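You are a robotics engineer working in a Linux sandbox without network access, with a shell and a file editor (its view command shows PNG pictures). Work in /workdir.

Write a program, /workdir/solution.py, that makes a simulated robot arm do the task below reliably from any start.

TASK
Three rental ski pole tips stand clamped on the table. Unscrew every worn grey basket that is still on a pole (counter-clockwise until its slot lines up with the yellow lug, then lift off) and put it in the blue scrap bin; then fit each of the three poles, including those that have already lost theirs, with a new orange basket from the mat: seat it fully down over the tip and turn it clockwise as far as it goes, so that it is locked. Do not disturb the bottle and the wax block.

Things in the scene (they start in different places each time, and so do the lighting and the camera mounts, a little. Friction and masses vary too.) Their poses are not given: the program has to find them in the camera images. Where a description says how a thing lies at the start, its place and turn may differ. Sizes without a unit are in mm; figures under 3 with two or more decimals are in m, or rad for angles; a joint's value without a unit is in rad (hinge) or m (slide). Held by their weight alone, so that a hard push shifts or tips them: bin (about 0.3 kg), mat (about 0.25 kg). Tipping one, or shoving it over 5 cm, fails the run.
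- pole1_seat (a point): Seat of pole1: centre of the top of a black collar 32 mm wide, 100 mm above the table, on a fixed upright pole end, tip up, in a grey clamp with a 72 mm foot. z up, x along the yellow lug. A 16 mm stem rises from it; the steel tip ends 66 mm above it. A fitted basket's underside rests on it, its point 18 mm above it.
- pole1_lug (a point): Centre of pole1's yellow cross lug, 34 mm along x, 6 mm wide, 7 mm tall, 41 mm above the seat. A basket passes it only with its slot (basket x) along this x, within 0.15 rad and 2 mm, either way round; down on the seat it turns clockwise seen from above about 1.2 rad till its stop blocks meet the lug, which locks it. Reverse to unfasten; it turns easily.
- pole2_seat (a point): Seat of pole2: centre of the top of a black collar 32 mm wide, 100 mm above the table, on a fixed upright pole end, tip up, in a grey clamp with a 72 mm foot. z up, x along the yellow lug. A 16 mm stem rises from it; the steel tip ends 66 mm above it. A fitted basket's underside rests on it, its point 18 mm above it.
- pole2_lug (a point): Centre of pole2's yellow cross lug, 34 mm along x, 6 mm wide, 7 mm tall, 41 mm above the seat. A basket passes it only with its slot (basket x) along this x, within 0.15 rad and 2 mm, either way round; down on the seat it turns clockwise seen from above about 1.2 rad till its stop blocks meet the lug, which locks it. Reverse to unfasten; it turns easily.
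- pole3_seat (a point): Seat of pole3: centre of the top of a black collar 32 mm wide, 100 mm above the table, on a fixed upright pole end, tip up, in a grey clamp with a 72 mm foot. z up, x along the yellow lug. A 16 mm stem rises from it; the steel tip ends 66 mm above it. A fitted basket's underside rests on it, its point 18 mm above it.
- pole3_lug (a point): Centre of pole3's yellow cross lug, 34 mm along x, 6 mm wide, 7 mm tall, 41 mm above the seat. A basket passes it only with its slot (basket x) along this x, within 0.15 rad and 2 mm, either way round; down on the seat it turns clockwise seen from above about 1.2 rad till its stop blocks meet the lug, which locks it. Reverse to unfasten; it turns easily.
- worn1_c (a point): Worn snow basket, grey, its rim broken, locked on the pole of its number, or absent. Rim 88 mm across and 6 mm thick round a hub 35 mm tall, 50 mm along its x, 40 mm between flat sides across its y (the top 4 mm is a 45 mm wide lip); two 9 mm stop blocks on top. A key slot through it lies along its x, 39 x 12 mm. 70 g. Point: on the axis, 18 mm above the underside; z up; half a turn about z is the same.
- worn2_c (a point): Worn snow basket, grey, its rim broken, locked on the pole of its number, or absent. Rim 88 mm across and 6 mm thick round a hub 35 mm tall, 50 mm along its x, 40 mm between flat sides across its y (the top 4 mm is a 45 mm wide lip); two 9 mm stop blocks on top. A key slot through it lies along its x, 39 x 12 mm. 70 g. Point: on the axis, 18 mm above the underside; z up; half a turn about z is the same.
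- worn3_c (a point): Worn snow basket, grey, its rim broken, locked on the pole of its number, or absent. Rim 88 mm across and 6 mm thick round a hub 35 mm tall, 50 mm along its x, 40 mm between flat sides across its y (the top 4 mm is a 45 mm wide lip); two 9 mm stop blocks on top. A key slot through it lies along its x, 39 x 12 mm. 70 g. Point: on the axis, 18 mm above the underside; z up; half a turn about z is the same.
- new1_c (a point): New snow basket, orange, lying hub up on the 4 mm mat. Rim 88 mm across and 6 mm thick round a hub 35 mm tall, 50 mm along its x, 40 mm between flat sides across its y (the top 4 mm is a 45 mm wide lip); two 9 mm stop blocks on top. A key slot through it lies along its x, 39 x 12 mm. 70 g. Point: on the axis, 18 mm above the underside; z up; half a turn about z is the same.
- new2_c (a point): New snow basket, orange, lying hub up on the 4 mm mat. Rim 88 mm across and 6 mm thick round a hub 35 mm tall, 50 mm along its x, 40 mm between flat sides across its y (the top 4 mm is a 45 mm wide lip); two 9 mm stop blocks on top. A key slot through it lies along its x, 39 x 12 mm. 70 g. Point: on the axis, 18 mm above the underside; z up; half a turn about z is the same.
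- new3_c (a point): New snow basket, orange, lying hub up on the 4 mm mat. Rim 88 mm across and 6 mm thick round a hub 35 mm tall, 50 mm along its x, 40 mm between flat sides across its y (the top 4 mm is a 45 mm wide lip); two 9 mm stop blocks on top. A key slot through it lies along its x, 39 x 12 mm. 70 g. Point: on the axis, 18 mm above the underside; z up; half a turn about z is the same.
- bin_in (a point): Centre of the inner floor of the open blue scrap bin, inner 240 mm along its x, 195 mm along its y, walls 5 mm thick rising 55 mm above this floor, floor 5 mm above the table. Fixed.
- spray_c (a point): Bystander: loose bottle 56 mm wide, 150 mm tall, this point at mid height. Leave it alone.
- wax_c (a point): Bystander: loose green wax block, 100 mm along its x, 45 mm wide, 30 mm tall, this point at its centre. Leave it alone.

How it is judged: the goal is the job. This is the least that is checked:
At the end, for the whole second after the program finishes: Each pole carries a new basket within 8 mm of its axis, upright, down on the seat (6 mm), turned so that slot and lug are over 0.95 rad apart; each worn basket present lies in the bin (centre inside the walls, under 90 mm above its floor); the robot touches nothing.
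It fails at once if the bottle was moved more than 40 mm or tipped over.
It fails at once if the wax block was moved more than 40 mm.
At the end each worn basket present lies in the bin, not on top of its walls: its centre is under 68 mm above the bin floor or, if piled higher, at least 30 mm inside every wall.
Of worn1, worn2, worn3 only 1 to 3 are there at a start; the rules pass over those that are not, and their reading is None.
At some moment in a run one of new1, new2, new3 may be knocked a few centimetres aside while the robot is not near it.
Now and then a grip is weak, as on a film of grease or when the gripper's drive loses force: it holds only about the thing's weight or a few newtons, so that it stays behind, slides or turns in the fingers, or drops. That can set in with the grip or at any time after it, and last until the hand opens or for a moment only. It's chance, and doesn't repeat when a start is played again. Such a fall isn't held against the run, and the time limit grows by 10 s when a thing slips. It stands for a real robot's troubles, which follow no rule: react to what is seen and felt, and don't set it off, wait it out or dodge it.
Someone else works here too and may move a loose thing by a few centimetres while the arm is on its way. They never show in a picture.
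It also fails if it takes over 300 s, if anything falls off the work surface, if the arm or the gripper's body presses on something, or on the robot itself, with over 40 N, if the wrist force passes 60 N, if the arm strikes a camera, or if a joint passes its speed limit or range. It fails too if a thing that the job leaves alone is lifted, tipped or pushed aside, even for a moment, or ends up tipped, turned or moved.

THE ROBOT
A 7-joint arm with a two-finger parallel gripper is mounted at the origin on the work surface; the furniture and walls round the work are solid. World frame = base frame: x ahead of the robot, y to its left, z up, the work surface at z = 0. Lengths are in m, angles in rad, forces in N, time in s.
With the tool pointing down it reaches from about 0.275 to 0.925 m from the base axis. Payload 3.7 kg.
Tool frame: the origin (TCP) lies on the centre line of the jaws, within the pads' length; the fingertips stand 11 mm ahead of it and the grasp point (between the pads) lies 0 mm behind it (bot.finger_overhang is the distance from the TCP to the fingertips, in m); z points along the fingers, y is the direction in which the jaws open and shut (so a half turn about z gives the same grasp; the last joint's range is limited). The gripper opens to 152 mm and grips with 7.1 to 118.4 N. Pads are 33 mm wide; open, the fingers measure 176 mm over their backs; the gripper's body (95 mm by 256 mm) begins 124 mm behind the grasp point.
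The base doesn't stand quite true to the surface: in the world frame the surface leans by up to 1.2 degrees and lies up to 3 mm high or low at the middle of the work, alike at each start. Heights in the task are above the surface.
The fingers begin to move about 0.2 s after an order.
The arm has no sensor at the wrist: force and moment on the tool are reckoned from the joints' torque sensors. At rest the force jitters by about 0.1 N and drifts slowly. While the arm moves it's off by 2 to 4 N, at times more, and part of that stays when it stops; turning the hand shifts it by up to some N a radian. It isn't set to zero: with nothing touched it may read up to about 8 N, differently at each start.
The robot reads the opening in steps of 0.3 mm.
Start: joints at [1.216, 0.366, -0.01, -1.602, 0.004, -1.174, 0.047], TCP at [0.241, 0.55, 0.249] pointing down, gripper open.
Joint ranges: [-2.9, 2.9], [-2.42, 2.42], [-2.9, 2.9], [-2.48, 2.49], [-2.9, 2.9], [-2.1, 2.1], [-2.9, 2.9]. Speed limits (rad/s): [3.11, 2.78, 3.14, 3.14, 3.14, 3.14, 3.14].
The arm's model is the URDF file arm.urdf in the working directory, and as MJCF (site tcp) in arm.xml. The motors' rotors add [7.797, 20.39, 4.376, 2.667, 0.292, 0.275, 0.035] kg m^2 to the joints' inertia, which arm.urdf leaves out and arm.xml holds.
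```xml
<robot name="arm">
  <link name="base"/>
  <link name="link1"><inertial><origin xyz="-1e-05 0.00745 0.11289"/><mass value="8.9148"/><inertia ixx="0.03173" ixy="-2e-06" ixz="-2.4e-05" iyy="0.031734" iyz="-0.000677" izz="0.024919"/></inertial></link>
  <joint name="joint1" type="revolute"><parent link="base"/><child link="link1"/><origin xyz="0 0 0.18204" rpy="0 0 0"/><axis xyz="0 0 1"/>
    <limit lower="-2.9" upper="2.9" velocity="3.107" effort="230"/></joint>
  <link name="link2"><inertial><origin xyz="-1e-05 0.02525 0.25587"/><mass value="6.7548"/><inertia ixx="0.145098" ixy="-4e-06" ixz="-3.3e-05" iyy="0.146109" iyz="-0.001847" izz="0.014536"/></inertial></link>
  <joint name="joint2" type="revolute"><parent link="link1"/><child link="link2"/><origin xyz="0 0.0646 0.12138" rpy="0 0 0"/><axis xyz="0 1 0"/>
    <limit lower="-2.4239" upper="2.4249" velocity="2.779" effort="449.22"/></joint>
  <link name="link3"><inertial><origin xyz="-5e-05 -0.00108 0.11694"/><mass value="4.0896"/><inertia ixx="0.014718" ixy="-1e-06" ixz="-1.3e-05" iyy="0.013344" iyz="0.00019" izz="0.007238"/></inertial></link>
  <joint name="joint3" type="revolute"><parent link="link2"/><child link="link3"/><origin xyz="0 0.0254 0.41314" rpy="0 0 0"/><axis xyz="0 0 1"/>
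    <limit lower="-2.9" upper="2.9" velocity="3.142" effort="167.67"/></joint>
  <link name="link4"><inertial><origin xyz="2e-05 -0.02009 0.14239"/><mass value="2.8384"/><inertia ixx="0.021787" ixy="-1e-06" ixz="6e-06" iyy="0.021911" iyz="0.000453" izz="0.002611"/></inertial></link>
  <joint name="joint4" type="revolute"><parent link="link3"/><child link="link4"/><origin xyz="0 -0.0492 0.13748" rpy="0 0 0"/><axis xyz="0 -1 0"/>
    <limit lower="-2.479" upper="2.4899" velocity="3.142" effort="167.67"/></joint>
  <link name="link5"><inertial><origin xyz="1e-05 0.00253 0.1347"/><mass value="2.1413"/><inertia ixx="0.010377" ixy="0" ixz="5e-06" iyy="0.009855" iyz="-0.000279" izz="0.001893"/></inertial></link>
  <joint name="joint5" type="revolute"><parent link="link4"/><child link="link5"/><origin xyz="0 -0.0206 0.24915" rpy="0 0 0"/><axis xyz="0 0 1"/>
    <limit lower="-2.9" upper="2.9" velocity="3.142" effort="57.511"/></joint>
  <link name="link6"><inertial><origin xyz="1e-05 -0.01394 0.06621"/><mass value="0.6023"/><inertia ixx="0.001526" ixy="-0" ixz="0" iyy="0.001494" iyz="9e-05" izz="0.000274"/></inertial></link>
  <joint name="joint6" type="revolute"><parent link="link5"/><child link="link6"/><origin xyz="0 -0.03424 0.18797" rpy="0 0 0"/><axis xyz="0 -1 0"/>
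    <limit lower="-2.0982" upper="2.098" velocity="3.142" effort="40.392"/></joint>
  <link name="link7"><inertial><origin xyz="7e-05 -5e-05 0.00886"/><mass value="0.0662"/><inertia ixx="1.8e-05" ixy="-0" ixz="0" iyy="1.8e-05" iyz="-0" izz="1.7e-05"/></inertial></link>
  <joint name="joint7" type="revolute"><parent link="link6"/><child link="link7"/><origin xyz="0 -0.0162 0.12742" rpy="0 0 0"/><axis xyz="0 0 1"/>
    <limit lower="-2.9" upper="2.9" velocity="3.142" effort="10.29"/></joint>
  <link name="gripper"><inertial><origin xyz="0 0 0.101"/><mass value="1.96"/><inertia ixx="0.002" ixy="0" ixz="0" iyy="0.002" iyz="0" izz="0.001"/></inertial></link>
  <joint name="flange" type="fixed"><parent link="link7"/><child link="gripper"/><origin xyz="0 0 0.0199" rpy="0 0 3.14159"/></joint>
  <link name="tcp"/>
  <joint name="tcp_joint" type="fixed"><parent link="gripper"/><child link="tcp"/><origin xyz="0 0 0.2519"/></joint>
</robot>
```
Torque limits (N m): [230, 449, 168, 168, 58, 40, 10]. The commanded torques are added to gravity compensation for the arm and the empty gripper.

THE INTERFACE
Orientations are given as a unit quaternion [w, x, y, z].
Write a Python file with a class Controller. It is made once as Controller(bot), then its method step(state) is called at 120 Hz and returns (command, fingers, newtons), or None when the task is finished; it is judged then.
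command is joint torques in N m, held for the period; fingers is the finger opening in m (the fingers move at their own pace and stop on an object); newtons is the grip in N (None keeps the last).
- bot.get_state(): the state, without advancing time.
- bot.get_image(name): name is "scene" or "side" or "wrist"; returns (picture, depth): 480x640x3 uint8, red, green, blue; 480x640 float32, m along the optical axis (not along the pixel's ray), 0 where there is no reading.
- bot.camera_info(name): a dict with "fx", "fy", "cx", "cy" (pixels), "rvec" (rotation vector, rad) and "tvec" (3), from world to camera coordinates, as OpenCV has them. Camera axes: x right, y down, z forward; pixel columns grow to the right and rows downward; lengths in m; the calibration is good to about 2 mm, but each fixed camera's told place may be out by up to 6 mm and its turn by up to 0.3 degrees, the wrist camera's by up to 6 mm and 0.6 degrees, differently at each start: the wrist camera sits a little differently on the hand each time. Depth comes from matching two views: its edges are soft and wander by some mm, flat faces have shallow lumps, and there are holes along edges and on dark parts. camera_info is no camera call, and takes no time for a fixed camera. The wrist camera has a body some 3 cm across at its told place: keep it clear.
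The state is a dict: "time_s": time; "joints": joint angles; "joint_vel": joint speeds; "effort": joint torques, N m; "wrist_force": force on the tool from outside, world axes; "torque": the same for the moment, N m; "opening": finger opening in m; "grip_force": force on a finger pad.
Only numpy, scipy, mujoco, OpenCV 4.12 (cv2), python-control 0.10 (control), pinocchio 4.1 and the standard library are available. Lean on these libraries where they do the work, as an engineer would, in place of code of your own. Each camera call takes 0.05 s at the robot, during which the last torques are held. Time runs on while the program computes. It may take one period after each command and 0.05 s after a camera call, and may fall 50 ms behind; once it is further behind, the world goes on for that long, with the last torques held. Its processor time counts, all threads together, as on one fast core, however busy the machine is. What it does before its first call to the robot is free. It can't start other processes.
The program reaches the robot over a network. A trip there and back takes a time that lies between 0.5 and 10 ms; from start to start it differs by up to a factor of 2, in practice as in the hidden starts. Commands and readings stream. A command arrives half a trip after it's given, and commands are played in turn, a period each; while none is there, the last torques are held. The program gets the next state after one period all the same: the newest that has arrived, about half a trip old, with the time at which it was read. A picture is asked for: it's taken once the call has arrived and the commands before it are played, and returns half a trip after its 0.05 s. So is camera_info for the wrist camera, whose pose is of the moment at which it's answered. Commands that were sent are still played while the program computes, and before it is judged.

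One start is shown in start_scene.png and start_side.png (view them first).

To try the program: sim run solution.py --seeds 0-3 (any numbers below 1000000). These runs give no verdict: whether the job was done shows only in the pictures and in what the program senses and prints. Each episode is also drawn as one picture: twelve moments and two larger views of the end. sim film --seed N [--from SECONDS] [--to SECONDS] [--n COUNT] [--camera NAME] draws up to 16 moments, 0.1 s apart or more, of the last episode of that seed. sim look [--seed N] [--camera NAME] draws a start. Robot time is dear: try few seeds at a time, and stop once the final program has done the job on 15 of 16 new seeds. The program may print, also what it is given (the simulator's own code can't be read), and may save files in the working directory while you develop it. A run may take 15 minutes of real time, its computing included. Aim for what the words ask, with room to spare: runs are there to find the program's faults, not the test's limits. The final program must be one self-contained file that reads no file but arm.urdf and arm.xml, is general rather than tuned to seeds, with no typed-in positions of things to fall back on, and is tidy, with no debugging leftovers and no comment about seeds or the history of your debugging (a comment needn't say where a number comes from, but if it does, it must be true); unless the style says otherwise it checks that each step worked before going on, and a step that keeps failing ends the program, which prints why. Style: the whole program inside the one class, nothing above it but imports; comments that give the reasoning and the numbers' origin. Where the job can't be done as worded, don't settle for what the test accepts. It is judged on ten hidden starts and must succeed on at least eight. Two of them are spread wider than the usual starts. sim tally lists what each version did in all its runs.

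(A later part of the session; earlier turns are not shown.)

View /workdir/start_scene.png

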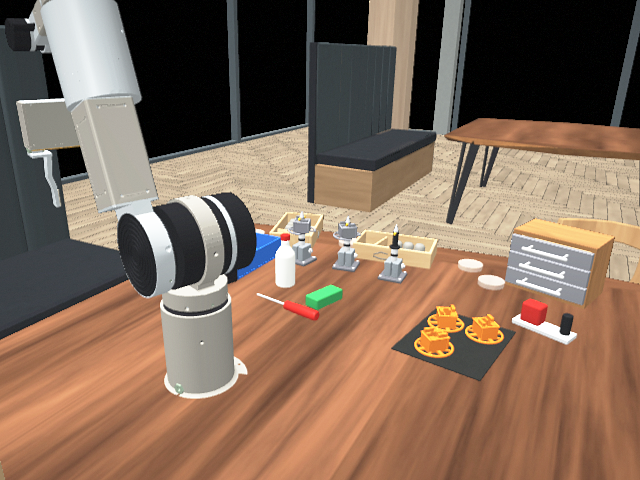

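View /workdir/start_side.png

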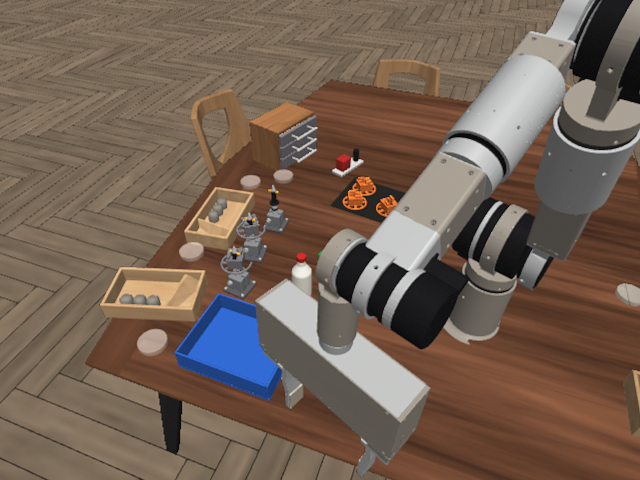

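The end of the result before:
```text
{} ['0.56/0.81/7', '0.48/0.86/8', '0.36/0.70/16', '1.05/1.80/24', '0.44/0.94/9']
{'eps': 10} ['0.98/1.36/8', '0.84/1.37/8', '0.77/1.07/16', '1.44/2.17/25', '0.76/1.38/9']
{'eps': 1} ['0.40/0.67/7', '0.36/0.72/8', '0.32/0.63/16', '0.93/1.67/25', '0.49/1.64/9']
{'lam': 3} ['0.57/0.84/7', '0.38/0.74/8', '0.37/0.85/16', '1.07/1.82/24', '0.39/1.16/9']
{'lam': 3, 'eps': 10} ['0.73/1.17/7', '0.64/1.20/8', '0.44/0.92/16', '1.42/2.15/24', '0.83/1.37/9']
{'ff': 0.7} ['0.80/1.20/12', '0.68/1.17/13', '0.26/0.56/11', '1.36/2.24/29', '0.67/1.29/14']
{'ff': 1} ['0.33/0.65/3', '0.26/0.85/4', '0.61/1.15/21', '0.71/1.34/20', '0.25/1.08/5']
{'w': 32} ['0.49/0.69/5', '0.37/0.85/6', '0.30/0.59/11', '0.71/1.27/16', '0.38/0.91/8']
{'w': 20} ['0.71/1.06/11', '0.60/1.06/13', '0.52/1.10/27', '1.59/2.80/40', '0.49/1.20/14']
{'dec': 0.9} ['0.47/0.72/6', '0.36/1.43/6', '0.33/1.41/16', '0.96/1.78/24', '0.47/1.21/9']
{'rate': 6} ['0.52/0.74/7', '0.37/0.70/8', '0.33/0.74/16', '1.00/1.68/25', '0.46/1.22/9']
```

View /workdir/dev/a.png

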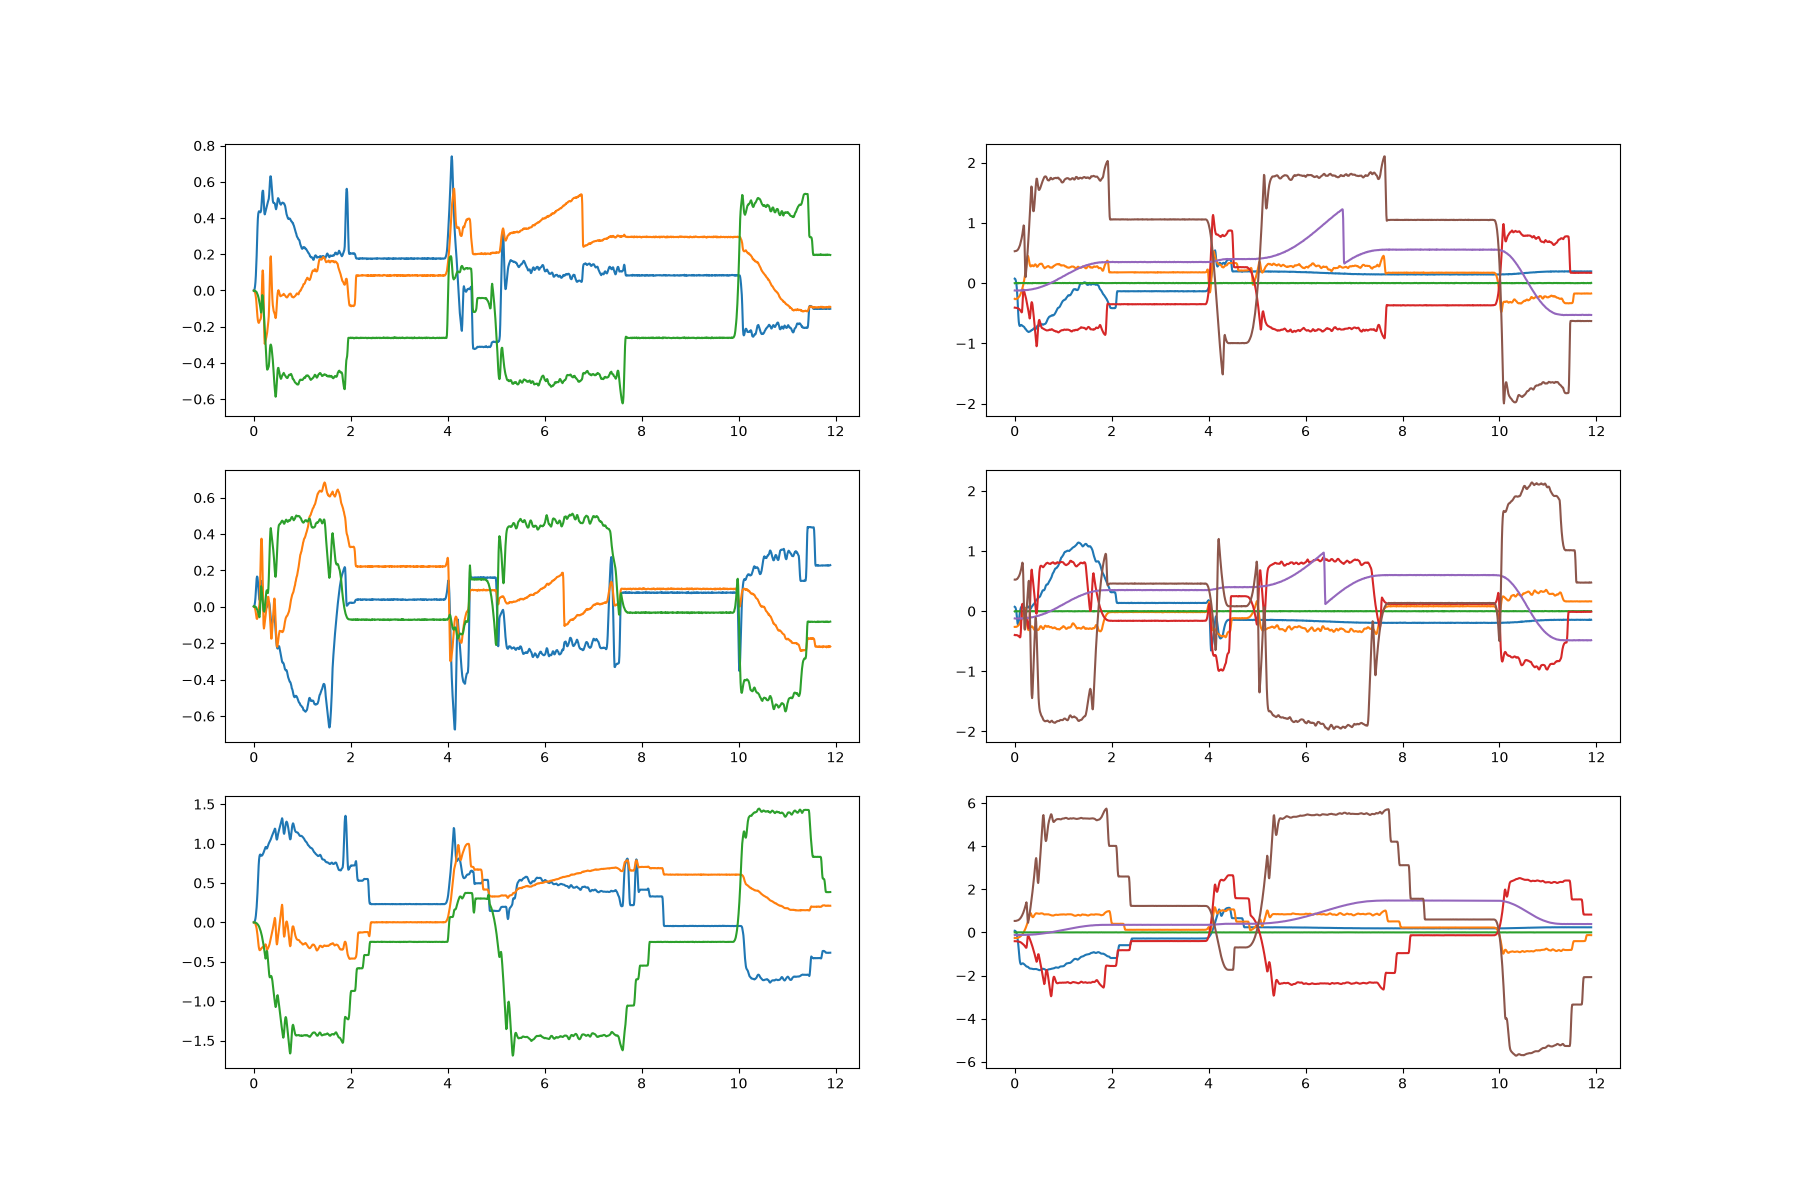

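```bash
cd /workdir; cat > solution.py <<'E'
import cv2
import mujoco
import numpy as np
from scipy import ndimage, optimize
from scipy.spatial.transform import Rotation


class Controller:
    """Swaps the baskets of three ski poles, guided by the wrist camera.

    The job is one generator that yields once a control period. Places are in
    the table frame (z along the table's normal, zero on its surface). A hand
    pose is (x, y, z, yaw) of the TCP, with the fingers square to the table.
    """

    class Failure(Exception):
        """A step that cannot be made to work; it ends the program."""

    DT = 1 / 120

    # Sliding (N m) and viscous (N m s) joint friction, fitted to the torques of
    # free moves; joints 3 and 5 hardly move, so theirs are rough.
    FRICTION = np.array([17.6, 35.0, 10.0, 13.0, 4.0, 2.4, 0.78])
    VISCOUS = np.array([11.3, 17.0, 6.0, 6.7, 1.5, 1.1, 0.43])
    # Joint errors (rad) not worth a stick-slip jump: 0.2 mm or less at the TCP.
    DEADBAND = np.array([1, 1, 4, 1.5, 4, 4, 12]) * 1e-4
    BANDWIDTH = 28.0  # rad/s, stable with up to 20 ms of delay in the loop

    # Sizes from the task description.
    SEAT, LUG_TOP, POLE_TIP = 0.100, 0.1445, 0.166
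    MAT, HUB_TOP, RIM_RADIUS = 0.004, 0.035, 0.044
    BIN_FLOOR, BIN_TOP, BIN_SIZE = 0.005, 0.060, (0.250, 0.205)
    LOCK_TURN = 1.2
    BODY_HALF, BODY_BACK = (0.0475, 0.128), 0.124

    GRIP_HEIGHT = 0.026  # TCP over a basket's underside: fingertips 9 mm over the rim
    CRUISE = 0.22        # a held basket passes 28 mm over the pole tips
    OPEN = 0.074         # 12 mm each side of the hub, yet short of a neighbour's hub
    GRIP_FORCE = 35.0
    TOUCH = 10.0         # N, above the 2 to 4 N error of the force reading in motion
    VIEW_ROWS = 340      # the gripper's body fills the picture below this row

    def __init__(self, bot):
        self.bot = bot
        self.model = mujoco.MjModel.from_xml_path("arm.xml")
        self.model.opt.gravity[:] = 0  # the robot compensates gravity itself
        self.data = mujoco.MjData(self.model)
        self.state = bot.get_state()

        self.q_ref = np.array(self.state["joints"])
        self.v_ref, self.a_ref = np.zeros(7), np.zeros(7)
        self.friction, self.boost = self.FRICTION.copy(), np.zeros(7)
        self.parked = True
        self.fingers = 0.152
        self.wrench = self.read_wrench()

        self.table = np.eye(4)  # table frame in the world, until it is measured
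        tool = self.tool_frame(self.q_ref)
        self.pose = np.r_[tool[:3, 3], np.arctan2(tool[1, 0], tool[0, 0])]

        info = bot.camera_info("wrist")
        self.focal = np.array([info["fx"], info["fy"]])
        self.centre = np.array([info["cx"], info["cy"]])
        self.mount = np.linalg.inv(self.frame(info["rvec"], info["tvec"]) @ tool)
        pixels = np.dstack(np.meshgrid(np.arange(640), np.arange(self.VIEW_ROWS)))
        self.rays = np.dstack([(pixels - self.centre) / self.focal,
                               np.ones(pixels.shape[:2])]).astype(np.float32)
        self.job = self.run()

    def step(self, state):
        self.state = state
        self.wrench += 0.4 * (self.read_wrench() - self.wrench)
        try:
            next(self.job)
        except StopIteration:
            return None
        return self.torques(), self.fingers, self.GRIP_FORCE

    # ------------------------------------------------------------------ arm

    def read_wrench(self):
        return np.r_[self.state["wrist_force"], self.state["torque"]]

    @staticmethod
    def frame(rotvec, origin):
        matrix = np.eye(4)
        matrix[:3, :3] = cv2.Rodrigues(np.array(rotvec, float))[0]
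        matrix[:3, 3] = np.ravel(origin)
        return matrix

    @staticmethod
    def apply(frame, points):
        return points @ frame[:3, :3].T + frame[:3, 3]

    @staticmethod
    def turned(xy, angle):
        c, s = np.cos(angle), np.sin(angle)
        return np.asarray(xy) @ np.array([[c, s], [-s, c]])

    @staticmethod
    def nearest_half_turn(angle, near):
        """Of the angles a whole number of half turns from this, the one closest to `near`."""
        return angle + np.pi * np.round((near - angle) / np.pi)

    def tool_frame(self, q):
        self.data.qpos[:] = q
        mujoco.mj_kinematics(self.model, self.data)
        matrix = np.eye(4)
        matrix[:3, :3] = self.data.site_xmat[0].reshape(3, 3)
        matrix[:3, 3] = self.data.site_xpos[0]
        return matrix

    def inverse_kinematics(self, pose, q, rounds):
        """Newton steps from q. Joint 3 stays put, which settles the redundancy."""
        goal = self.table @ self.frame([0, 0, pose[3]], pose[:3]) @ np.diag([1, -1, -1, 1])
        q, jacobian, free = q.copy(), np.zeros((6, 7)), [0, 1, 3, 4, 5, 6]
        for _ in range(rounds):
            tool = self.tool_frame(q)
            mujoco.mj_comPos(self.model, self.data)
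            mujoco.mj_jacSite(self.model, self.data, jacobian[:3], jacobian[3:], 0)
            twist = Rotation.from_matrix(goal[:3, :3] @ tool[:3, :3].T).as_rotvec()
            q[free] += np.linalg.solve(jacobian[:, free], np.r_[goal[:3, 3] - tool[:3, 3], twist])
        return q

    def torques(self):
        """Computed-torque control with compensation of the joints' heavy friction."""
        if self.parked:
            # Friction alone holds the arm dead still, however long a picture takes.
            return np.zeros(7)
        q, v = self.state["joints"], self.state["joint_vel"]
        self.data.qpos[:], self.data.qvel[:] = q, self.v_ref
        mujoco.mj_forward(self.model, self.data)
        inertia = np.zeros((7, 7))
        mujoco.mj_fullM(self.model, self.data, inertia)

        error, w = self.q_ref - q, self.BANDWIDTH
        spring = inertia @ (w * w * error)
        # Friction is met in the way each joint ought to go, to follow and to catch up.
        excess = error - np.clip(error, -self.DEADBAND, self.DEADBAND)
        way = np.clip((self.v_ref / 10 + excess) / (2 * self.DEADBAND), -1, 1)
        # Breaking away takes about 1.3 times the sliding friction: push harder till it goes.
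        stuck = (np.abs(v) < 0.004) & (excess * way > 0)
        self.boost = np.where(stuck, np.minimum(self.boost + 3 * self.DT, 0.6), 0.5 * self.boost)
        # What the spring has to add while a joint runs is friction not yet accounted for.
        running = np.sign(self.v_ref) * (np.abs(self.v_ref) > 0.04)
        self.friction = np.clip(self.friction + 1.5 * self.DT * spring * running,
                                0.5 * self.FRICTION, 1.6 * self.FRICTION)
        return (inertia @ (self.a_ref + 1.6 * w * (self.v_ref - v)) + spring + self.data.qfrc_bias
                + self.VISCOUS * self.v_ref + self.friction * way * (0.95 + self.boost))

    def wait(self, seconds):
        for _ in range(round(seconds / self.DT)):
            yield

    def move(self, goal, speed=0.35, spin=1.6, force=np.inf, moment=np.inf):
        """Go to a hand pose, swinging round the base, and park there.

        Stops short and returns False if the force, or the moment about the
        vertical, changes by more than the given amount.
        """
        def polar(pose):
            return np.r_[np.hypot(*pose[:2]), np.arctan2(pose[1], pose[0]), pose[2:]]

        start = polar(self.pose)
        span = polar(goal) - start
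        length = np.linalg.norm(span[:3] * [1, start[0] + span[0] / 2, 1])
        flat_out = max(length / speed, abs(span[3] - span[1]) / spin)
        ramp = np.clip(np.sqrt(max(length / 0.5, abs(span[3]) / 8)), 0.15, 0.6 if speed > 0.1 else 0.3)
        duration = max(flat_out, ramp) + ramp
        times = np.arange(self.DT / 2, duration, self.DT)
        pace = np.sin(np.pi / 2 * np.minimum(np.minimum(times, duration - times) / ramp, 1)) ** 2

        # The joints may not match the start pose, as after a new table fit: fade that out.
        q = self.inverse_kinematics(self.pose, self.q_ref, 3)
        mismatch, rest = self.q_ref - q, self.wrench.copy()
        self.parked, arrived = False, True
        for share in np.cumsum(pace) / pace.sum():
            radius, bearing, z, yaw = start + share * span
            self.pose = np.array([radius * np.cos(bearing), radius * np.sin(bearing), z, yaw])
            q = self.inverse_kinematics(self.pose, q, 1)
            q_ref = q + (1 - share) * mismatch
            v_ref = (q_ref - self.q_ref) / self.DT
            self.q_ref, self.v_ref, self.a_ref = q_ref, v_ref, (v_ref - self.v_ref) / self.DT
            yield
            load = self.wrench - rest
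            if np.linalg.norm(load[:3]) > force or abs(load[5]) > moment:
                self.stop_here()
                arrived = False
                break
        self.v_ref, self.a_ref = np.zeros(7), np.zeros(7)
        for tick in range(40):
            yield
            if tick > 6 and np.all(np.abs(self.q_ref - self.state["joints"]) < 3 * self.DEADBAND):
                break
        self.parked = True
        yield from self.wait(0.05)
        return arrived

    def stop_here(self):
        """Make where the hand is its target, so that the servo stops pushing."""
        self.q_ref = np.array(self.state["joints"])
        tool = np.linalg.inv(self.table) @ self.tool_frame(self.q_ref)
        yaw = np.arctan2(tool[1, 0], tool[0, 0])
        self.pose = np.r_[tool[:3, 3], self.nearest_half_turn(yaw, self.pose[3])]

    def move_z(self, z, **options):
        return (yield from self.move(np.r_[self.pose[:2], z, self.pose[3]], **options))

    def run(self):
        yield
E
cat > dev/wrap1.py <<'E'

import pickle
_C=Controller
class Controller(_C):
    def __init__(s,bot):
        s.log=[]; s.pics=[]; super().__init__(bot)
    def step(s,st):
        r=super().step(st)
        if r is None: pickle.dump((s.log,s.pics,s.mount,s.focal,s.centre),open('dev/e_%d.pkl'%int(1000*s.bot.camera_info('scene')['cx']),'wb')); print(s.friction,s.mount,s.focal,s.centre)
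        else: s.log.append(np.r_[st['time_s'],1e3*(s.tool_frame(s.q_ref)-s.tool_frame(st['joints']))[:3,3],s.read_wrench(),st['opening'],st['grip_force'],s.pose,s.q_ref[6]-st['joints'][6]])
        return r
    def snap(s):
        im,dp=s.bot.get_image('wrist'); T=s.tool_frame(s.state['joints']); s.pics.append((im,dp,T)); im=im[:340].astype(float); dp=dp[:340]
        return im,s.apply(T@s.mount,s.rays*dp[...,None])
    def run(s):
        Y=[];O=[]
        for az in (.9,.3,-.3,-.9):
            yield from s.move(np.r_[.55*np.cos(az),.55*np.sin(az),.45,az]); im,X=s.snap(); r,g,b=im.transpose(2,0,1)
            Y+=list(X[(b<.3*r)&(g>.8*r)&(r>120)&(abs(X[...,2]-.14)<.025)]); O+=list(X[(b<.3*r)&(g>.4*r)&(r>120)&(abs(X[...,2]-.04)<.012)])
        def cl(Y):
            Y=np.array(Y)[:,:2]; o=[]
            while len(Y)>20:
                m=np.linalg.norm(Y-Y[0],axis=1)<.07; c=np.median(Y[m],0); m|=np.linalg.norm(Y-c,axis=1)<.05
                if m.sum()>15:o.append(c)
                Y=Y[~m]
            return o
        Y=cl(Y);O=cl(O); print(Y,O); s.fingers=s.OPEN
        for i,p in enumerate(Y[:3]):
            az=np.arctan2(p[1],p[0])
            for dy in ([-2.1,0,2.1] if i==0 else [0,1]):
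                yield from s.move(np.r_[p,.22,az+dy]); s.snap()
        for p in O[:2]:
            az=np.arctan2(p[1],p[0])
            yield from s.move(np.r_[p,.22,az]); s.snap()
            yield from s.move(np.r_[p,.10,az],speed=.1,force=15); s.snap()
            yield from s.move_z(.22)
E
cat solution.py dev/wrap1.py > dev/t.py; sim run dev/t.py --seeds 2; ls dev
```

```text
seed 2: ran (28.62 s)
  peaks (forces smoothed over 0.04 s; joint_speed as a share of its limit): {'wrist_N': 2.03, 'joint_speed': 0.53}
  printed:
    [array([0.55209565, 0.2062965 ]), array([ 0.64160013, -0.06088999]), array([ 0.51143216, -0.1144385 ])] [array([ 0.50237257, -0.25616103]), array([ 0.47516582, -0.35345835]), array([ 0.39633453, -0.27242725])]
    [17.73699019 37.94844704 10.         13.48925892  4.          2.54838329
      0.73852282] [[-4.85256460e-04 -9.72522441e-01 -2.32808646e-01  8.30946668e-02]
     [ 9.99999782e-01 -5.76056878e-04  3.22032225e-04  8.01098481e-03]
     [-4.47294588e-04 -2.32808439e-01  9.72522509e-01 -2.31710948e-01]
     [ 0.00000000e+00  0.00000000e+00  0.00000000e+00  1.00000000e+00]] [377.3764037 377.3764037] [321.41968686 240.39989258]
seed 2 drawn, picture: /workdir/pics/film_4_2.png
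1 run
a.png
b.png
base.py
d_316632.pkl
e_316632.pkl
fr.py
loc.py
p0.py
t.py
v.py
v2.py
wrap1.py
```

```bash
cd /workdir; cat > dev/v3.py <<'E'
import pickle,numpy as np,cv2,sys
import matplotlib; matplotlib.use('Agg'); import matplotlib.pyplot as P
log,pics,mount,f,c=pickle.load(open('dev/e_316632.pkl','rb')); L=np.array(log); t=L[:,0]
fig,a=P.subplots(5,6,figsize=(22,18)); a=a.ravel()
v,u=np.mgrid[:480,:640]; rays=np.dstack([(u-c[0])/f[0],(v-c[1])/f[1],u*0+1])
for k,(im,d,T) in enumerate(pics[4:]):
    C=T@mount; Z=((rays*d[...,None])@C[:3,:3].T+C[:3,3])[...,2]; Z[d==0]=np.nan
    sl=np.s_[160:310,240:390] if k not in(7,9) else np.s_[160:270,260:370]
    a[2*k].imshow(im[sl]); a[2*k+1].imshow(Z[sl],cmap='turbo',vmin=.09 if k<7 else 0,vmax=.17 if k<7 else .06)
for k in range(4): a[22+k].imshow(pics[k][0])
a[26].plot(t,L[:,1:4]); a[27].plot(t,L[:,4:7]); a[28].plot(t,L[:,9]); a[29].plot(t,L[:,-1])
P.tight_layout(); P.savefig('dev/a.png',dpi=90)
E
python dev/v3.py
```

View /workdir/dev/a.png

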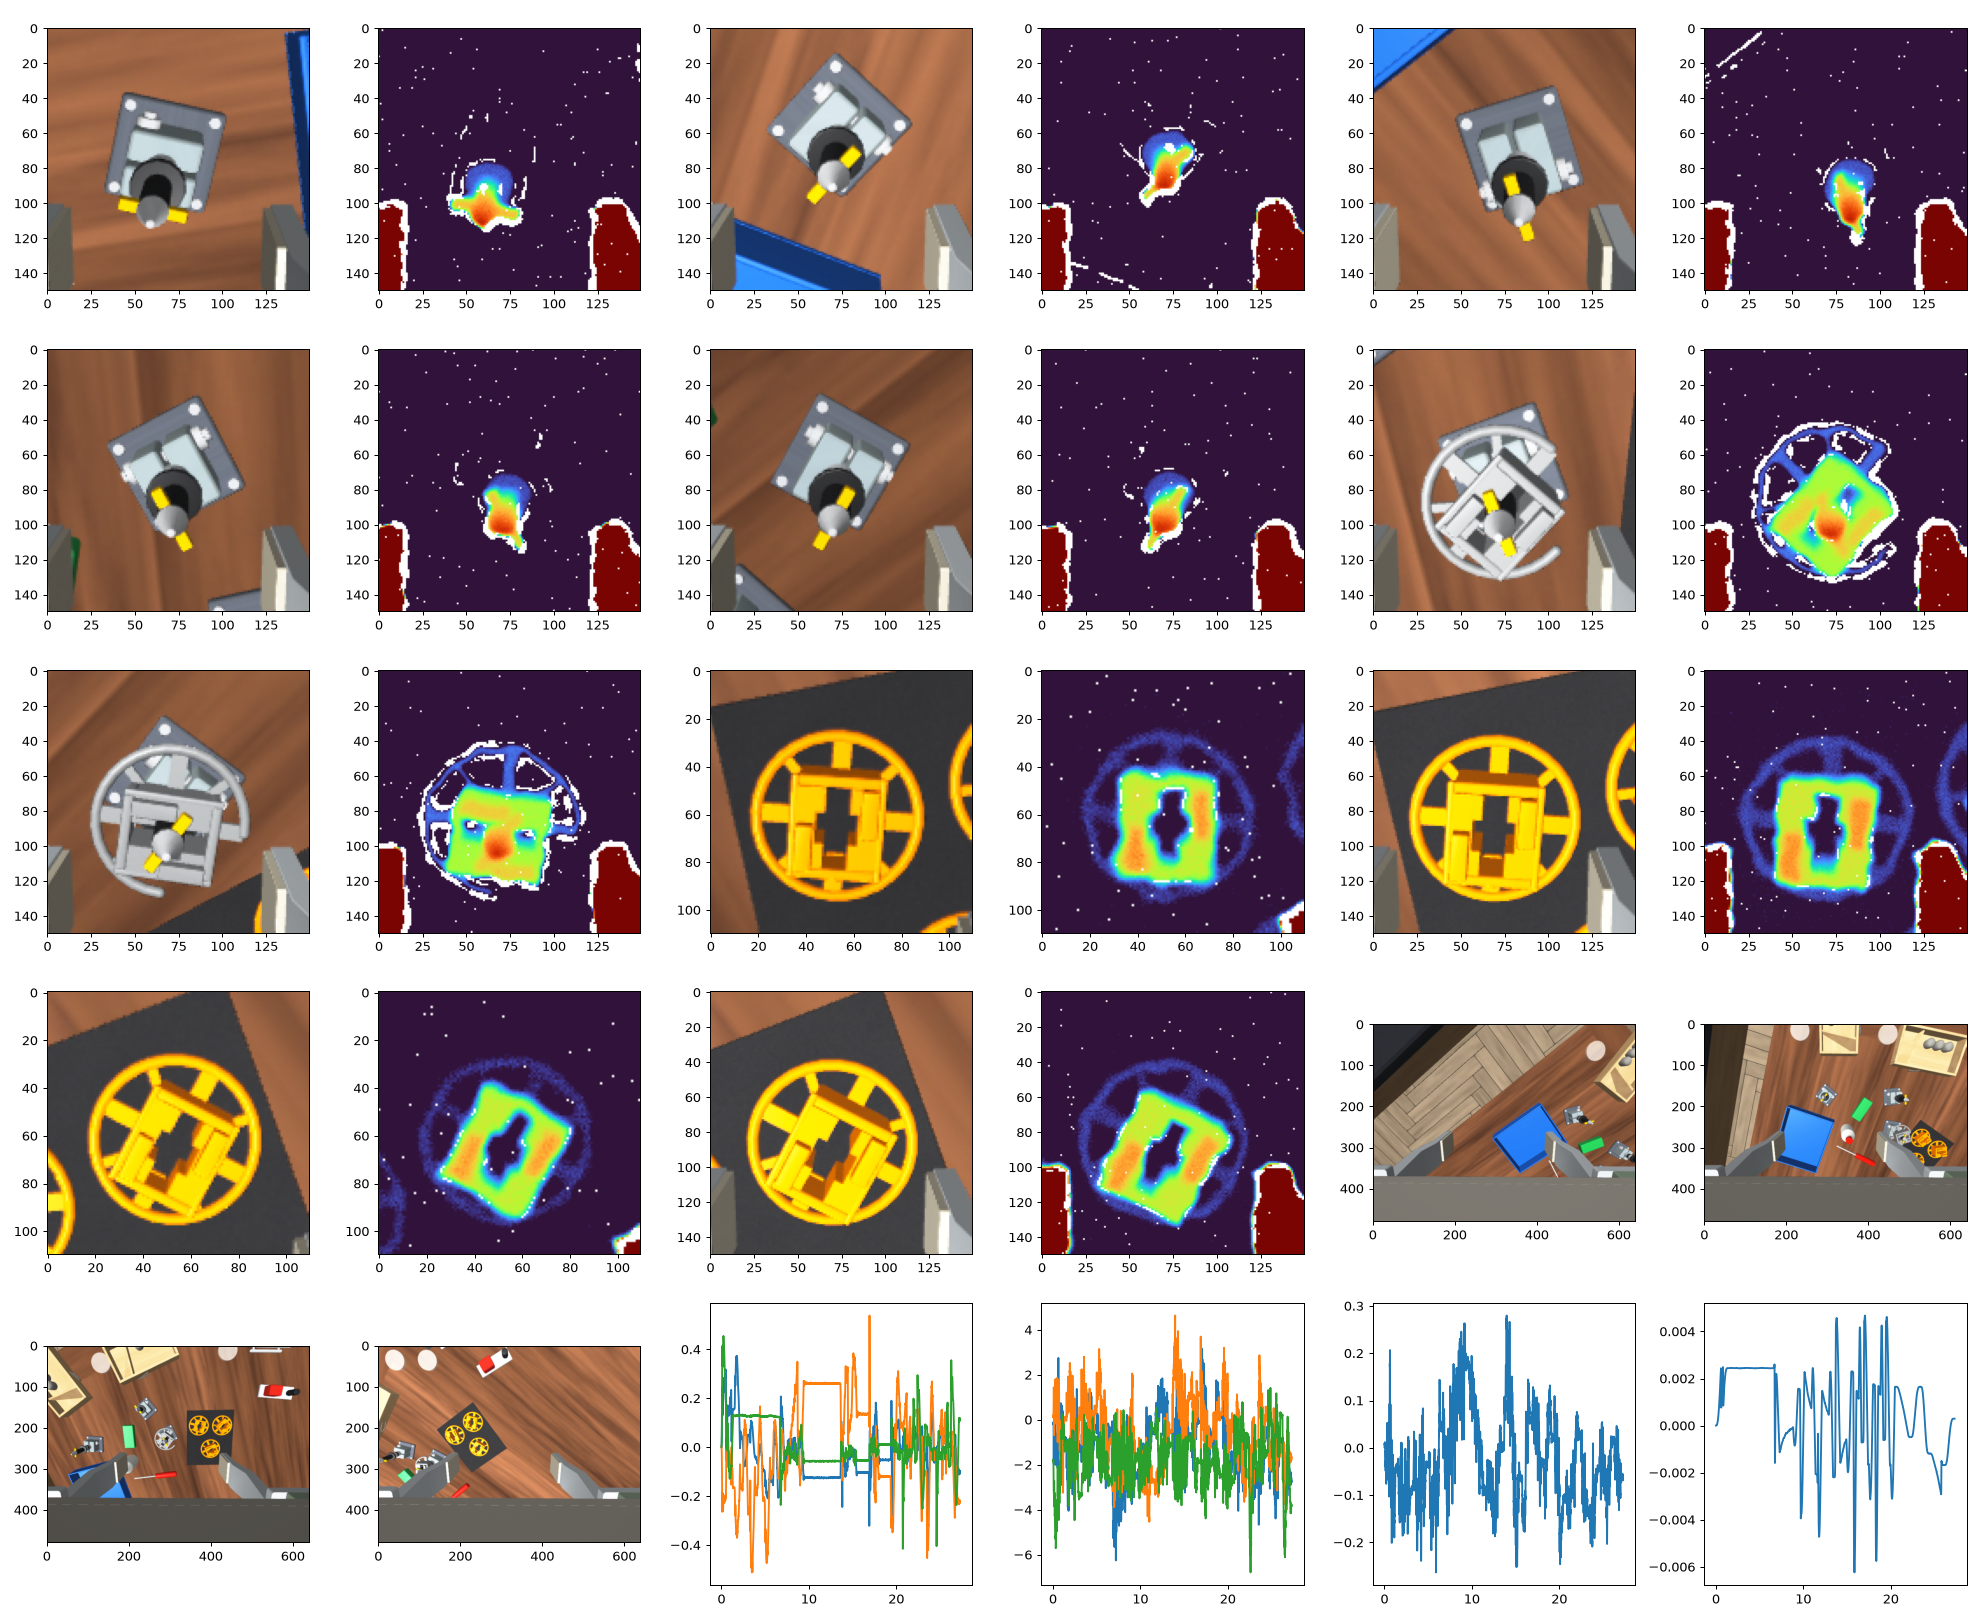

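```bash
cd /workdir; python - <<'E'
s=open('solution.py').read()
s=s[:s.index("    def run(self):")]
open('dev/part1.py','w').write(s)
E
cat > dev/part2.py <<'E'
    # --------------------------------------------------------------- vision

    def shoot(self):
        """A wrist picture, taken with the arm parked."""
        rgb, depth = self.bot.get_image("wrist")
        shot = SimpleNamespace(rgb=rgb[:self.VIEW_ROWS].astype(np.float32),
                               depth=depth[:self.VIEW_ROWS],
                               tool=self.tool_frame(self.state["joints"]))
        # Soft edges leave points hanging between near and far things.
        box = np.ones((5, 5), np.uint8)
        near = cv2.erode(np.where(shot.depth > 0, shot.depth, 9).astype(np.float32), box)
        shot.solid = (shot.depth > 0) & (cv2.dilate(shot.depth, box) - near < 0.015)
        return shot

    def camera(self, shot):
        return np.linalg.inv(self.table) @ shot.tool @ self.mount

    def cloud(self, shot):
        """Table coordinates of every pixel, NaN where there is no depth."""
        depth = np.where(shot.depth > 0, shot.depth, np.nan)
        return self.apply(self.camera(shot).astype(np.float32), self.rays * depth[..., None])

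    def project(self, camera, points):
        local = self.apply(np.linalg.inv(camera), points)
        return local[..., :2] / local[..., 2:] * self.focal + self.centre

    def on_level(self, shot, mask, z):
        """Where the rays of the masked pixels meet the level z."""
        camera = self.camera(shot)
        rays = self.rays[mask] @ camera[:3, :3].T
        return camera[:2, 3] + rays[:, :2] * (z - camera[2, 3]) / rays[:, 2:]

    def sample(self, shot, image, xy, z):
        """An image's values at a 2-D array of places on the level z."""
        points = np.dstack([xy, np.full(xy.shape[:2], z)])
        pixels = self.project(self.camera(shot), points).astype(np.float32)
        return cv2.remap(image, pixels, None, cv2.INTER_LINEAR, borderMode=cv2.BORDER_REPLICATE)

    @staticmethod
    def grid(half, pitch):
        ticks = np.arange(-round(half / pitch), round(half / pitch) + 1) * pitch
        return np.dstack(np.meshgrid(ticks, ticks))

    @staticmethod
    def coloured(shot, name):
        """Pixels of one colour, by channel ratios so that brightness does not matter."""
        r, g, b = shot.rgb.transpose(2, 0, 1)
        if name == "yellow":
            return (b < 0.35 * r) & (g > 0.75 * r) & (r > 90)
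        if name == "orange":
            return (b < 0.3 * r) & (g > 0.4 * r) & (r > 70)
        if name == "blue":
            return (r < 0.5 * b) & (g < 0.8 * b) & (b > 50)
        if name == "grey":
            return (np.abs(r - b) < 0.2 * g) & (np.abs(2 * g - r - b) < 0.2 * g) & (g > 70)
        return (r > 1.2 * b) & (r > g) & (b > 0.25 * r)  # the wood of the table

    @staticmethod
    def clumps(xy, reach, least):
        """Centres of the groups of at least `least` points, the biggest group first."""
        found = []
        while len(xy) >= least:
            cells, counts = np.unique(np.round(xy / 0.02), axis=0, return_counts=True)
            middle = cells[counts.argmax()] * 0.02
            for _ in range(4):
                inside = np.linalg.norm(xy - middle, axis=1) < reach
                middle = xy[inside].mean(axis=0)
            if inside.sum() >= least:
                found.append((inside.sum(), middle))
            xy = xy[~inside]
        return [middle for _, middle in sorted(found, key=lambda group: -group[0])]

    def calibrate(self, shots, sightings=()):
        """Fit the table's plane and the camera's true place on the hand.

        The told mount may be out by 6 mm, and the slot allows 2. The table has
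        to be the same plane in all `shots`, and a lug has to be in the same
        place in all `sightings` (shot, xy), made with the hand turned about.
        """
        floors = []
        for shot in shots:
            cloud = self.cloud(shot)
            flat = (shot.solid & self.coloured(shot, "wood") & (np.abs(cloud[..., 2]) < 0.025))
            points = self.rays[flat] * shot.depth[flat, None]
            floors.append((shot.tool, points[::len(points) // 150 + 1]))
        lugs = [(shot.tool, self.project(self.camera(shot), np.r_[xy, self.LUG_TOP]))
                for shot, xy in sightings]
        lug = np.mean([xy for _, xy in sightings], axis=0) if sightings else np.zeros(2)

        def unpack(x):
            # A shift of the camera along the fingers cannot be seen, and is left as told.
            return (self.frame(x[:3], [x[3], x[4], 0]) @ self.mount,
                    self.table @ self.frame([x[5], x[6], 0], [0, 0, x[7]]))

        def residuals(x):
            # Each in units of its spread: depth lumps, lug pixels, the told mount's error.
            mount, table = unpack(x)
            base = np.linalg.inv(table)
            parts = [self.apply(base @ tool @ mount, points)[:, 2] / 0.001 for tool, points in floors]
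            parts += [(self.project(base @ tool @ mount, np.r_[lug + x[8:], self.LUG_TOP]) - pixel) / 0.3
                      for tool, pixel in lugs]
            return np.concatenate(parts + [x[:3] / 0.01, x[3:5] / 0.006, x[8:] / 0.02])

        x = np.zeros(10)
        for loss in ("soft_l1", "cauchy"):
            x = optimize.least_squares(residuals, x, loss=loss, x_scale=0.005, max_nfev=25).x
        self.mount, self.table = unpack(x)

    def find_lug(self, shot, near):
        """(xy, yaw) of the lug close to `near`, from its bright top face, or None."""
        places = near + self.grid(0.04, 0.0004)
        yellow = np.minimum(shot.rgb[..., 0], shot.rgb[..., 1]) - shot.rgb[..., 2]
        values = self.sample(shot, yellow, places, self.LUG_TOP)
        lit = self.sample(shot, self.coloured(shot, "yellow").astype(np.float32), places, self.LUG_TOP) > 0.5
        if lit.sum() < 200:
            return None
        points = places[lit & (values > 0.75 * np.percentile(values[lit], 80))]
        middle = points.mean(axis=0)
        axis = np.linalg.svd(points - middle, full_matrices=False)[2][0]
        yaw = np.arctan2(axis[1], axis[0])
        # The stem hides an uneven part of the middle, so the two ends give the centre.
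        ends = np.percentile((points - middle) @ axis, [2, 98])
        if not 0.028 < ends[1] - ends[0] < 0.038:
            return None
        return middle + axis * ends.mean(), yaw

    def hub_template(self, yaw):
        """Heights round a hub, from its top, on a 1 mm grid and blurred like the depth."""
        x, y = np.moveaxis(self.turned(self.grid(0.036, 0.001), -yaw), 2, 0) * 1000
        hole = ((abs(x) < 19.5) & (abs(y) < 6)) | ((abs(x) < 10) & (abs(y) < 10))
        height = np.where((abs(x) < 25) & (abs(y) < 22.5) & ~hole, 0, -0.012)
        # The stop blocks' outline was read off wrist pictures.
        height[(abs(abs(y) - 15) < 5) & (abs(x * np.sign(y) + 11) < 12)] = 0.009
        return cv2.GaussianBlur(height.astype(np.float32), (0, 0), 2)

    def find_hub(self, shot, near, top, reach):
        """An upright basket within `reach` of `near`, its hub's top about `top` high, or None."""
        heights = self.cloud(shot)[..., 2]
        nearest = ndimage.distance_transform_edt(np.isnan(heights), return_distances=False,
                                                 return_indices=True)
        heights = heights[tuple(nearest)]
        places = near + self.grid(0.036 + reach, 0.001)
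        relief = self.sample(shot, heights, places, top) - top
        clipped = np.clip(relief, -0.012, 0.009).astype(np.float32)
        # On a pole the stem fills the middle, so that is left out.
        mask = (abs(np.linalg.norm(self.grid(0.036, 0.001), axis=2) - 0.0235) < 0.0125).astype(np.float32)
        best = None
        for yaw, template in self.templates:
            misfit, _, corner, _ = cv2.minMaxLoc(cv2.matchTemplate(clipped, template, cv2.TM_SQDIFF, mask=mask))
            if best is None or misfit < best[0]:
                best = misfit, yaw, corner, template
        misfit, yaw, (column, row), template = best
        self.dbg = clipped[row:row + 73, column:column + 73], template, np.sqrt(misfit / mask.sum())
        if np.sqrt(misfit / mask.sum()) > 0.0035:
            return None
        offset = (relief[row:row + 73, column:column + 73] - template)[(template > -0.001) & (mask > 0)]
        return SimpleNamespace(xy=places[row + 36, column + 36], yaw=yaw,
                               z=top + np.median(offset) - self.HUB_TOP)

    def rim_edge(self, shot, near, z, bearings):
        """Points on the outer edge of the orange rim of a basket whose underside is at z."""
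        radii = np.arange(0.038, 0.051, 0.0002)
        spokes = np.c_[np.cos(bearings), np.sin(bearings)]
        orange = np.maximum(shot.rgb[..., 0] - 2.5 * shot.rgb[..., 2], 0)
        values = self.sample(shot, orange, near + spokes[:, None] * radii[:, None], z + 0.003)
        slope = ndimage.gaussian_filter1d(values, 2, axis=1, order=1)
        clear = slope.min(axis=1) < -3
        return (near + spokes * radii[slope.argmin(axis=1), None])[clear]

    def rim_centre(self, shot, near, z):
        """A new basket's centre from its rim, which is sharper than the depth, or None."""
        for _ in range(2):
            edge = self.rim_edge(shot, near, z, np.linspace(0, 2 * np.pi, 120, endpoint=False))
            if len(edge) < 50:
                return None
            fit = optimize.least_squares(lambda c: np.linalg.norm(edge - c[:2], axis=1) - c[2],
                                         np.r_[near, self.RIM_RADIUS], loss="cauchy", f_scale=0.0004)
            near = fit.x[:2]
        self.dbg2 = fit.x[2], np.mean(np.abs(fit.fun) < 0.001)
        return near if np.mean(np.abs(fit.fun) < 0.001) > 0.55 else None

E
sed -i 's/^import cv2/from types import SimpleNamespace\n\nimport cv2/; s/^        self.job = self.run()/        self.templates = [(yaw, self.hub_template(yaw)) for yaw in np.arange(0, np.pi, np.pi \/ 72)]\n        self.job = self.run()/' dev/part1.py
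cat > dev/off.py <<'E'
import pickle,numpy as np,cv2,sys,time
import matplotlib; matplotlib.use('Agg'); import matplotlib.pyplot as P
np.set_printoptions(precision=4,suppress=True)
exec(open('dev/part1.py').read()+open('dev/part2.py').read()+"    def run(s): yield\n")
log,pics,mount,f,c=pickle.load(open('dev/e_316632.pkl','rb'))
class B:
    def get_state(s): return dict(joints=np.zeros(7),wrist_force=np.zeros(3),torque=np.zeros(3))
    def camera_info(s,n): return dict(fx=f[0],fy=f[1],cx=c[0],cy=c[1],rvec=[0,0,0],tvec=[0,0,0])
    def get_image(s,n): return s.p[:2]
b=B(); C=Controller(b); C.mount=mount; S=[]
for p in pics: b.p=p; s=C.shoot(); s.tool=p[2]; S.append(s)
t=time.time(); C.calibrate(S[:4]); print(time.time()-t,C.table,C.mount@np.linalg.inv(mount))
xy=lambda s:(np.linalg.inv(C.table)@s.tool)[:2,3]
sg=[(s,C.find_lug(s,xy(s))[0]) for s in S[4:7]]; print([x[1] for x in sg])
C.calibrate(S[:7],sg); print(time.time()-t,C.table,C.mount@np.linalg.inv(mount))
for s in S[4:11]: print(C.find_lug(s,xy(s)))
fig,a=P.subplots(4,7,figsize=(21,12))
for k,s in enumerate(S[8:]):
    t=time.time();h=C.find_hub(s,xy(s),.135 if k<3 else .039,.012); print(h,C.dbg[2],time.time()-t); a[0,k].imshow(C.dbg[0]);a[1,k].imshow(C.dbg[1])
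    if k>=3: print(C.rim_centre(s,h.xy,.004),C.dbg2)
    if h: a[2,k].imshow(C.sample(s,s.rgb,h.xy+C.turned(C.grid(.04,.0005),h.yaw),h.z+.035)/255,extent=[-40,40,40,-40])
    z=C.cloud(s)[...,2]; a[3,k].imshow(z,vmin=-.004,vmax=.004)
P.tight_layout();P.savefig('dev/a.png',dpi=90)
E
python dev/off.py
```

View /workdir/dev/a.png

```text
0.04164528846740723 [[ 1.     -0.     -0.0021  0.    ]
 [-0.      1.     -0.0063  0.    ]
 [ 0.0021  0.0063  1.     -0.0064]
 [ 0.      0.      0.      1.    ]] [[ 1.      0.0002  0.0013 -0.0004]
 [-0.0002  1.     -0.0051  0.0001]
 [-0.0013  0.0051  1.     -0.    ]
 [ 0.      0.      0.      1.    ]]
[array([0.565 , 0.2179]), array([0.5567, 0.2102]), array([0.5677, 0.2069])]
0.12991952896118164 [[ 1.     -0.     -0.0011 -0.    ]
 [ 0.      1.     -0.0072 -0.    ]
 [ 0.0011  0.0072  1.     -0.0052]
 [ 0.      0.      0.      1.    ]] [[ 1.     -0.0049  0.      0.006 ]
 [ 0.0049  1.     -0.0046  0.0009]
 [-0.      0.0046  1.     -0.    ]
 [ 0.      0.      0.      1.    ]]
(array([0.563 , 0.2117]), np.float64(2.7497255360217316))
(array([0.563 , 0.2118]), np.float64(2.750451170936884))
(array([0.563 , 0.2117]), np.float64(2.749049451761066))
(array([ 0.6412, -0.0598]), np.float64(0.38776416512360895))
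(array([ 0.6412, -0.0597]), np.float64(0.3898422541745197))
(array([ 0.5086, -0.113 ]), np.float64(0.1366556728956877))
(array([ 0.5086, -0.1129]), np.float64(0.13616346346411626))
None 0.007785865 0.08087444305419922
namespace(xy=array([ 0.5087, -0.1137]), yaw=np.float64(2.1816615649929116), z=np.float32(0.101396084)) 0.0032691215 0.0801241397857666
None 0.0036571699 0.07929825782775879
namespace(xy=array([ 0.5086, -0.2576]), yaw=np.float64(2.6179938779914944), z=np.float32(0.004764989)) 0.0027247774 0.07821273803710938
[ 0.5078 -0.2568] (np.float64(0.04410831783661313), np.float64(1.0))
namespace(xy=array([ 0.5084, -0.2575]), yaw=np.float64(2.574360646691636), z=np.float32(0.0057385117)) 0.0024806554 0.08120584487915039
[ 0.5077 -0.2566] (np.float64(0.04424103698811496), np.float64(0.9916666666666667))
namespace(xy=array([ 0.4795, -0.3548]), yaw=np.float64(2.007128639793479), z=np.float32(0.0049034692)) 0.0023385636 0.08176827430725098
[ 0.4792 -0.3541] (np.float64(0.04408732564792201), np.float64(0.9916666666666667))
namespace(xy=array([ 0.4793, -0.3547]), yaw=np.float64(2.007128639793479), z=np.float32(0.0058413297)) 0.0024470543 0.07744836807250977
[ 0.479  -0.3539] (np.float64(0.044264294979694294), np.float64(0.9916666666666667))
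```

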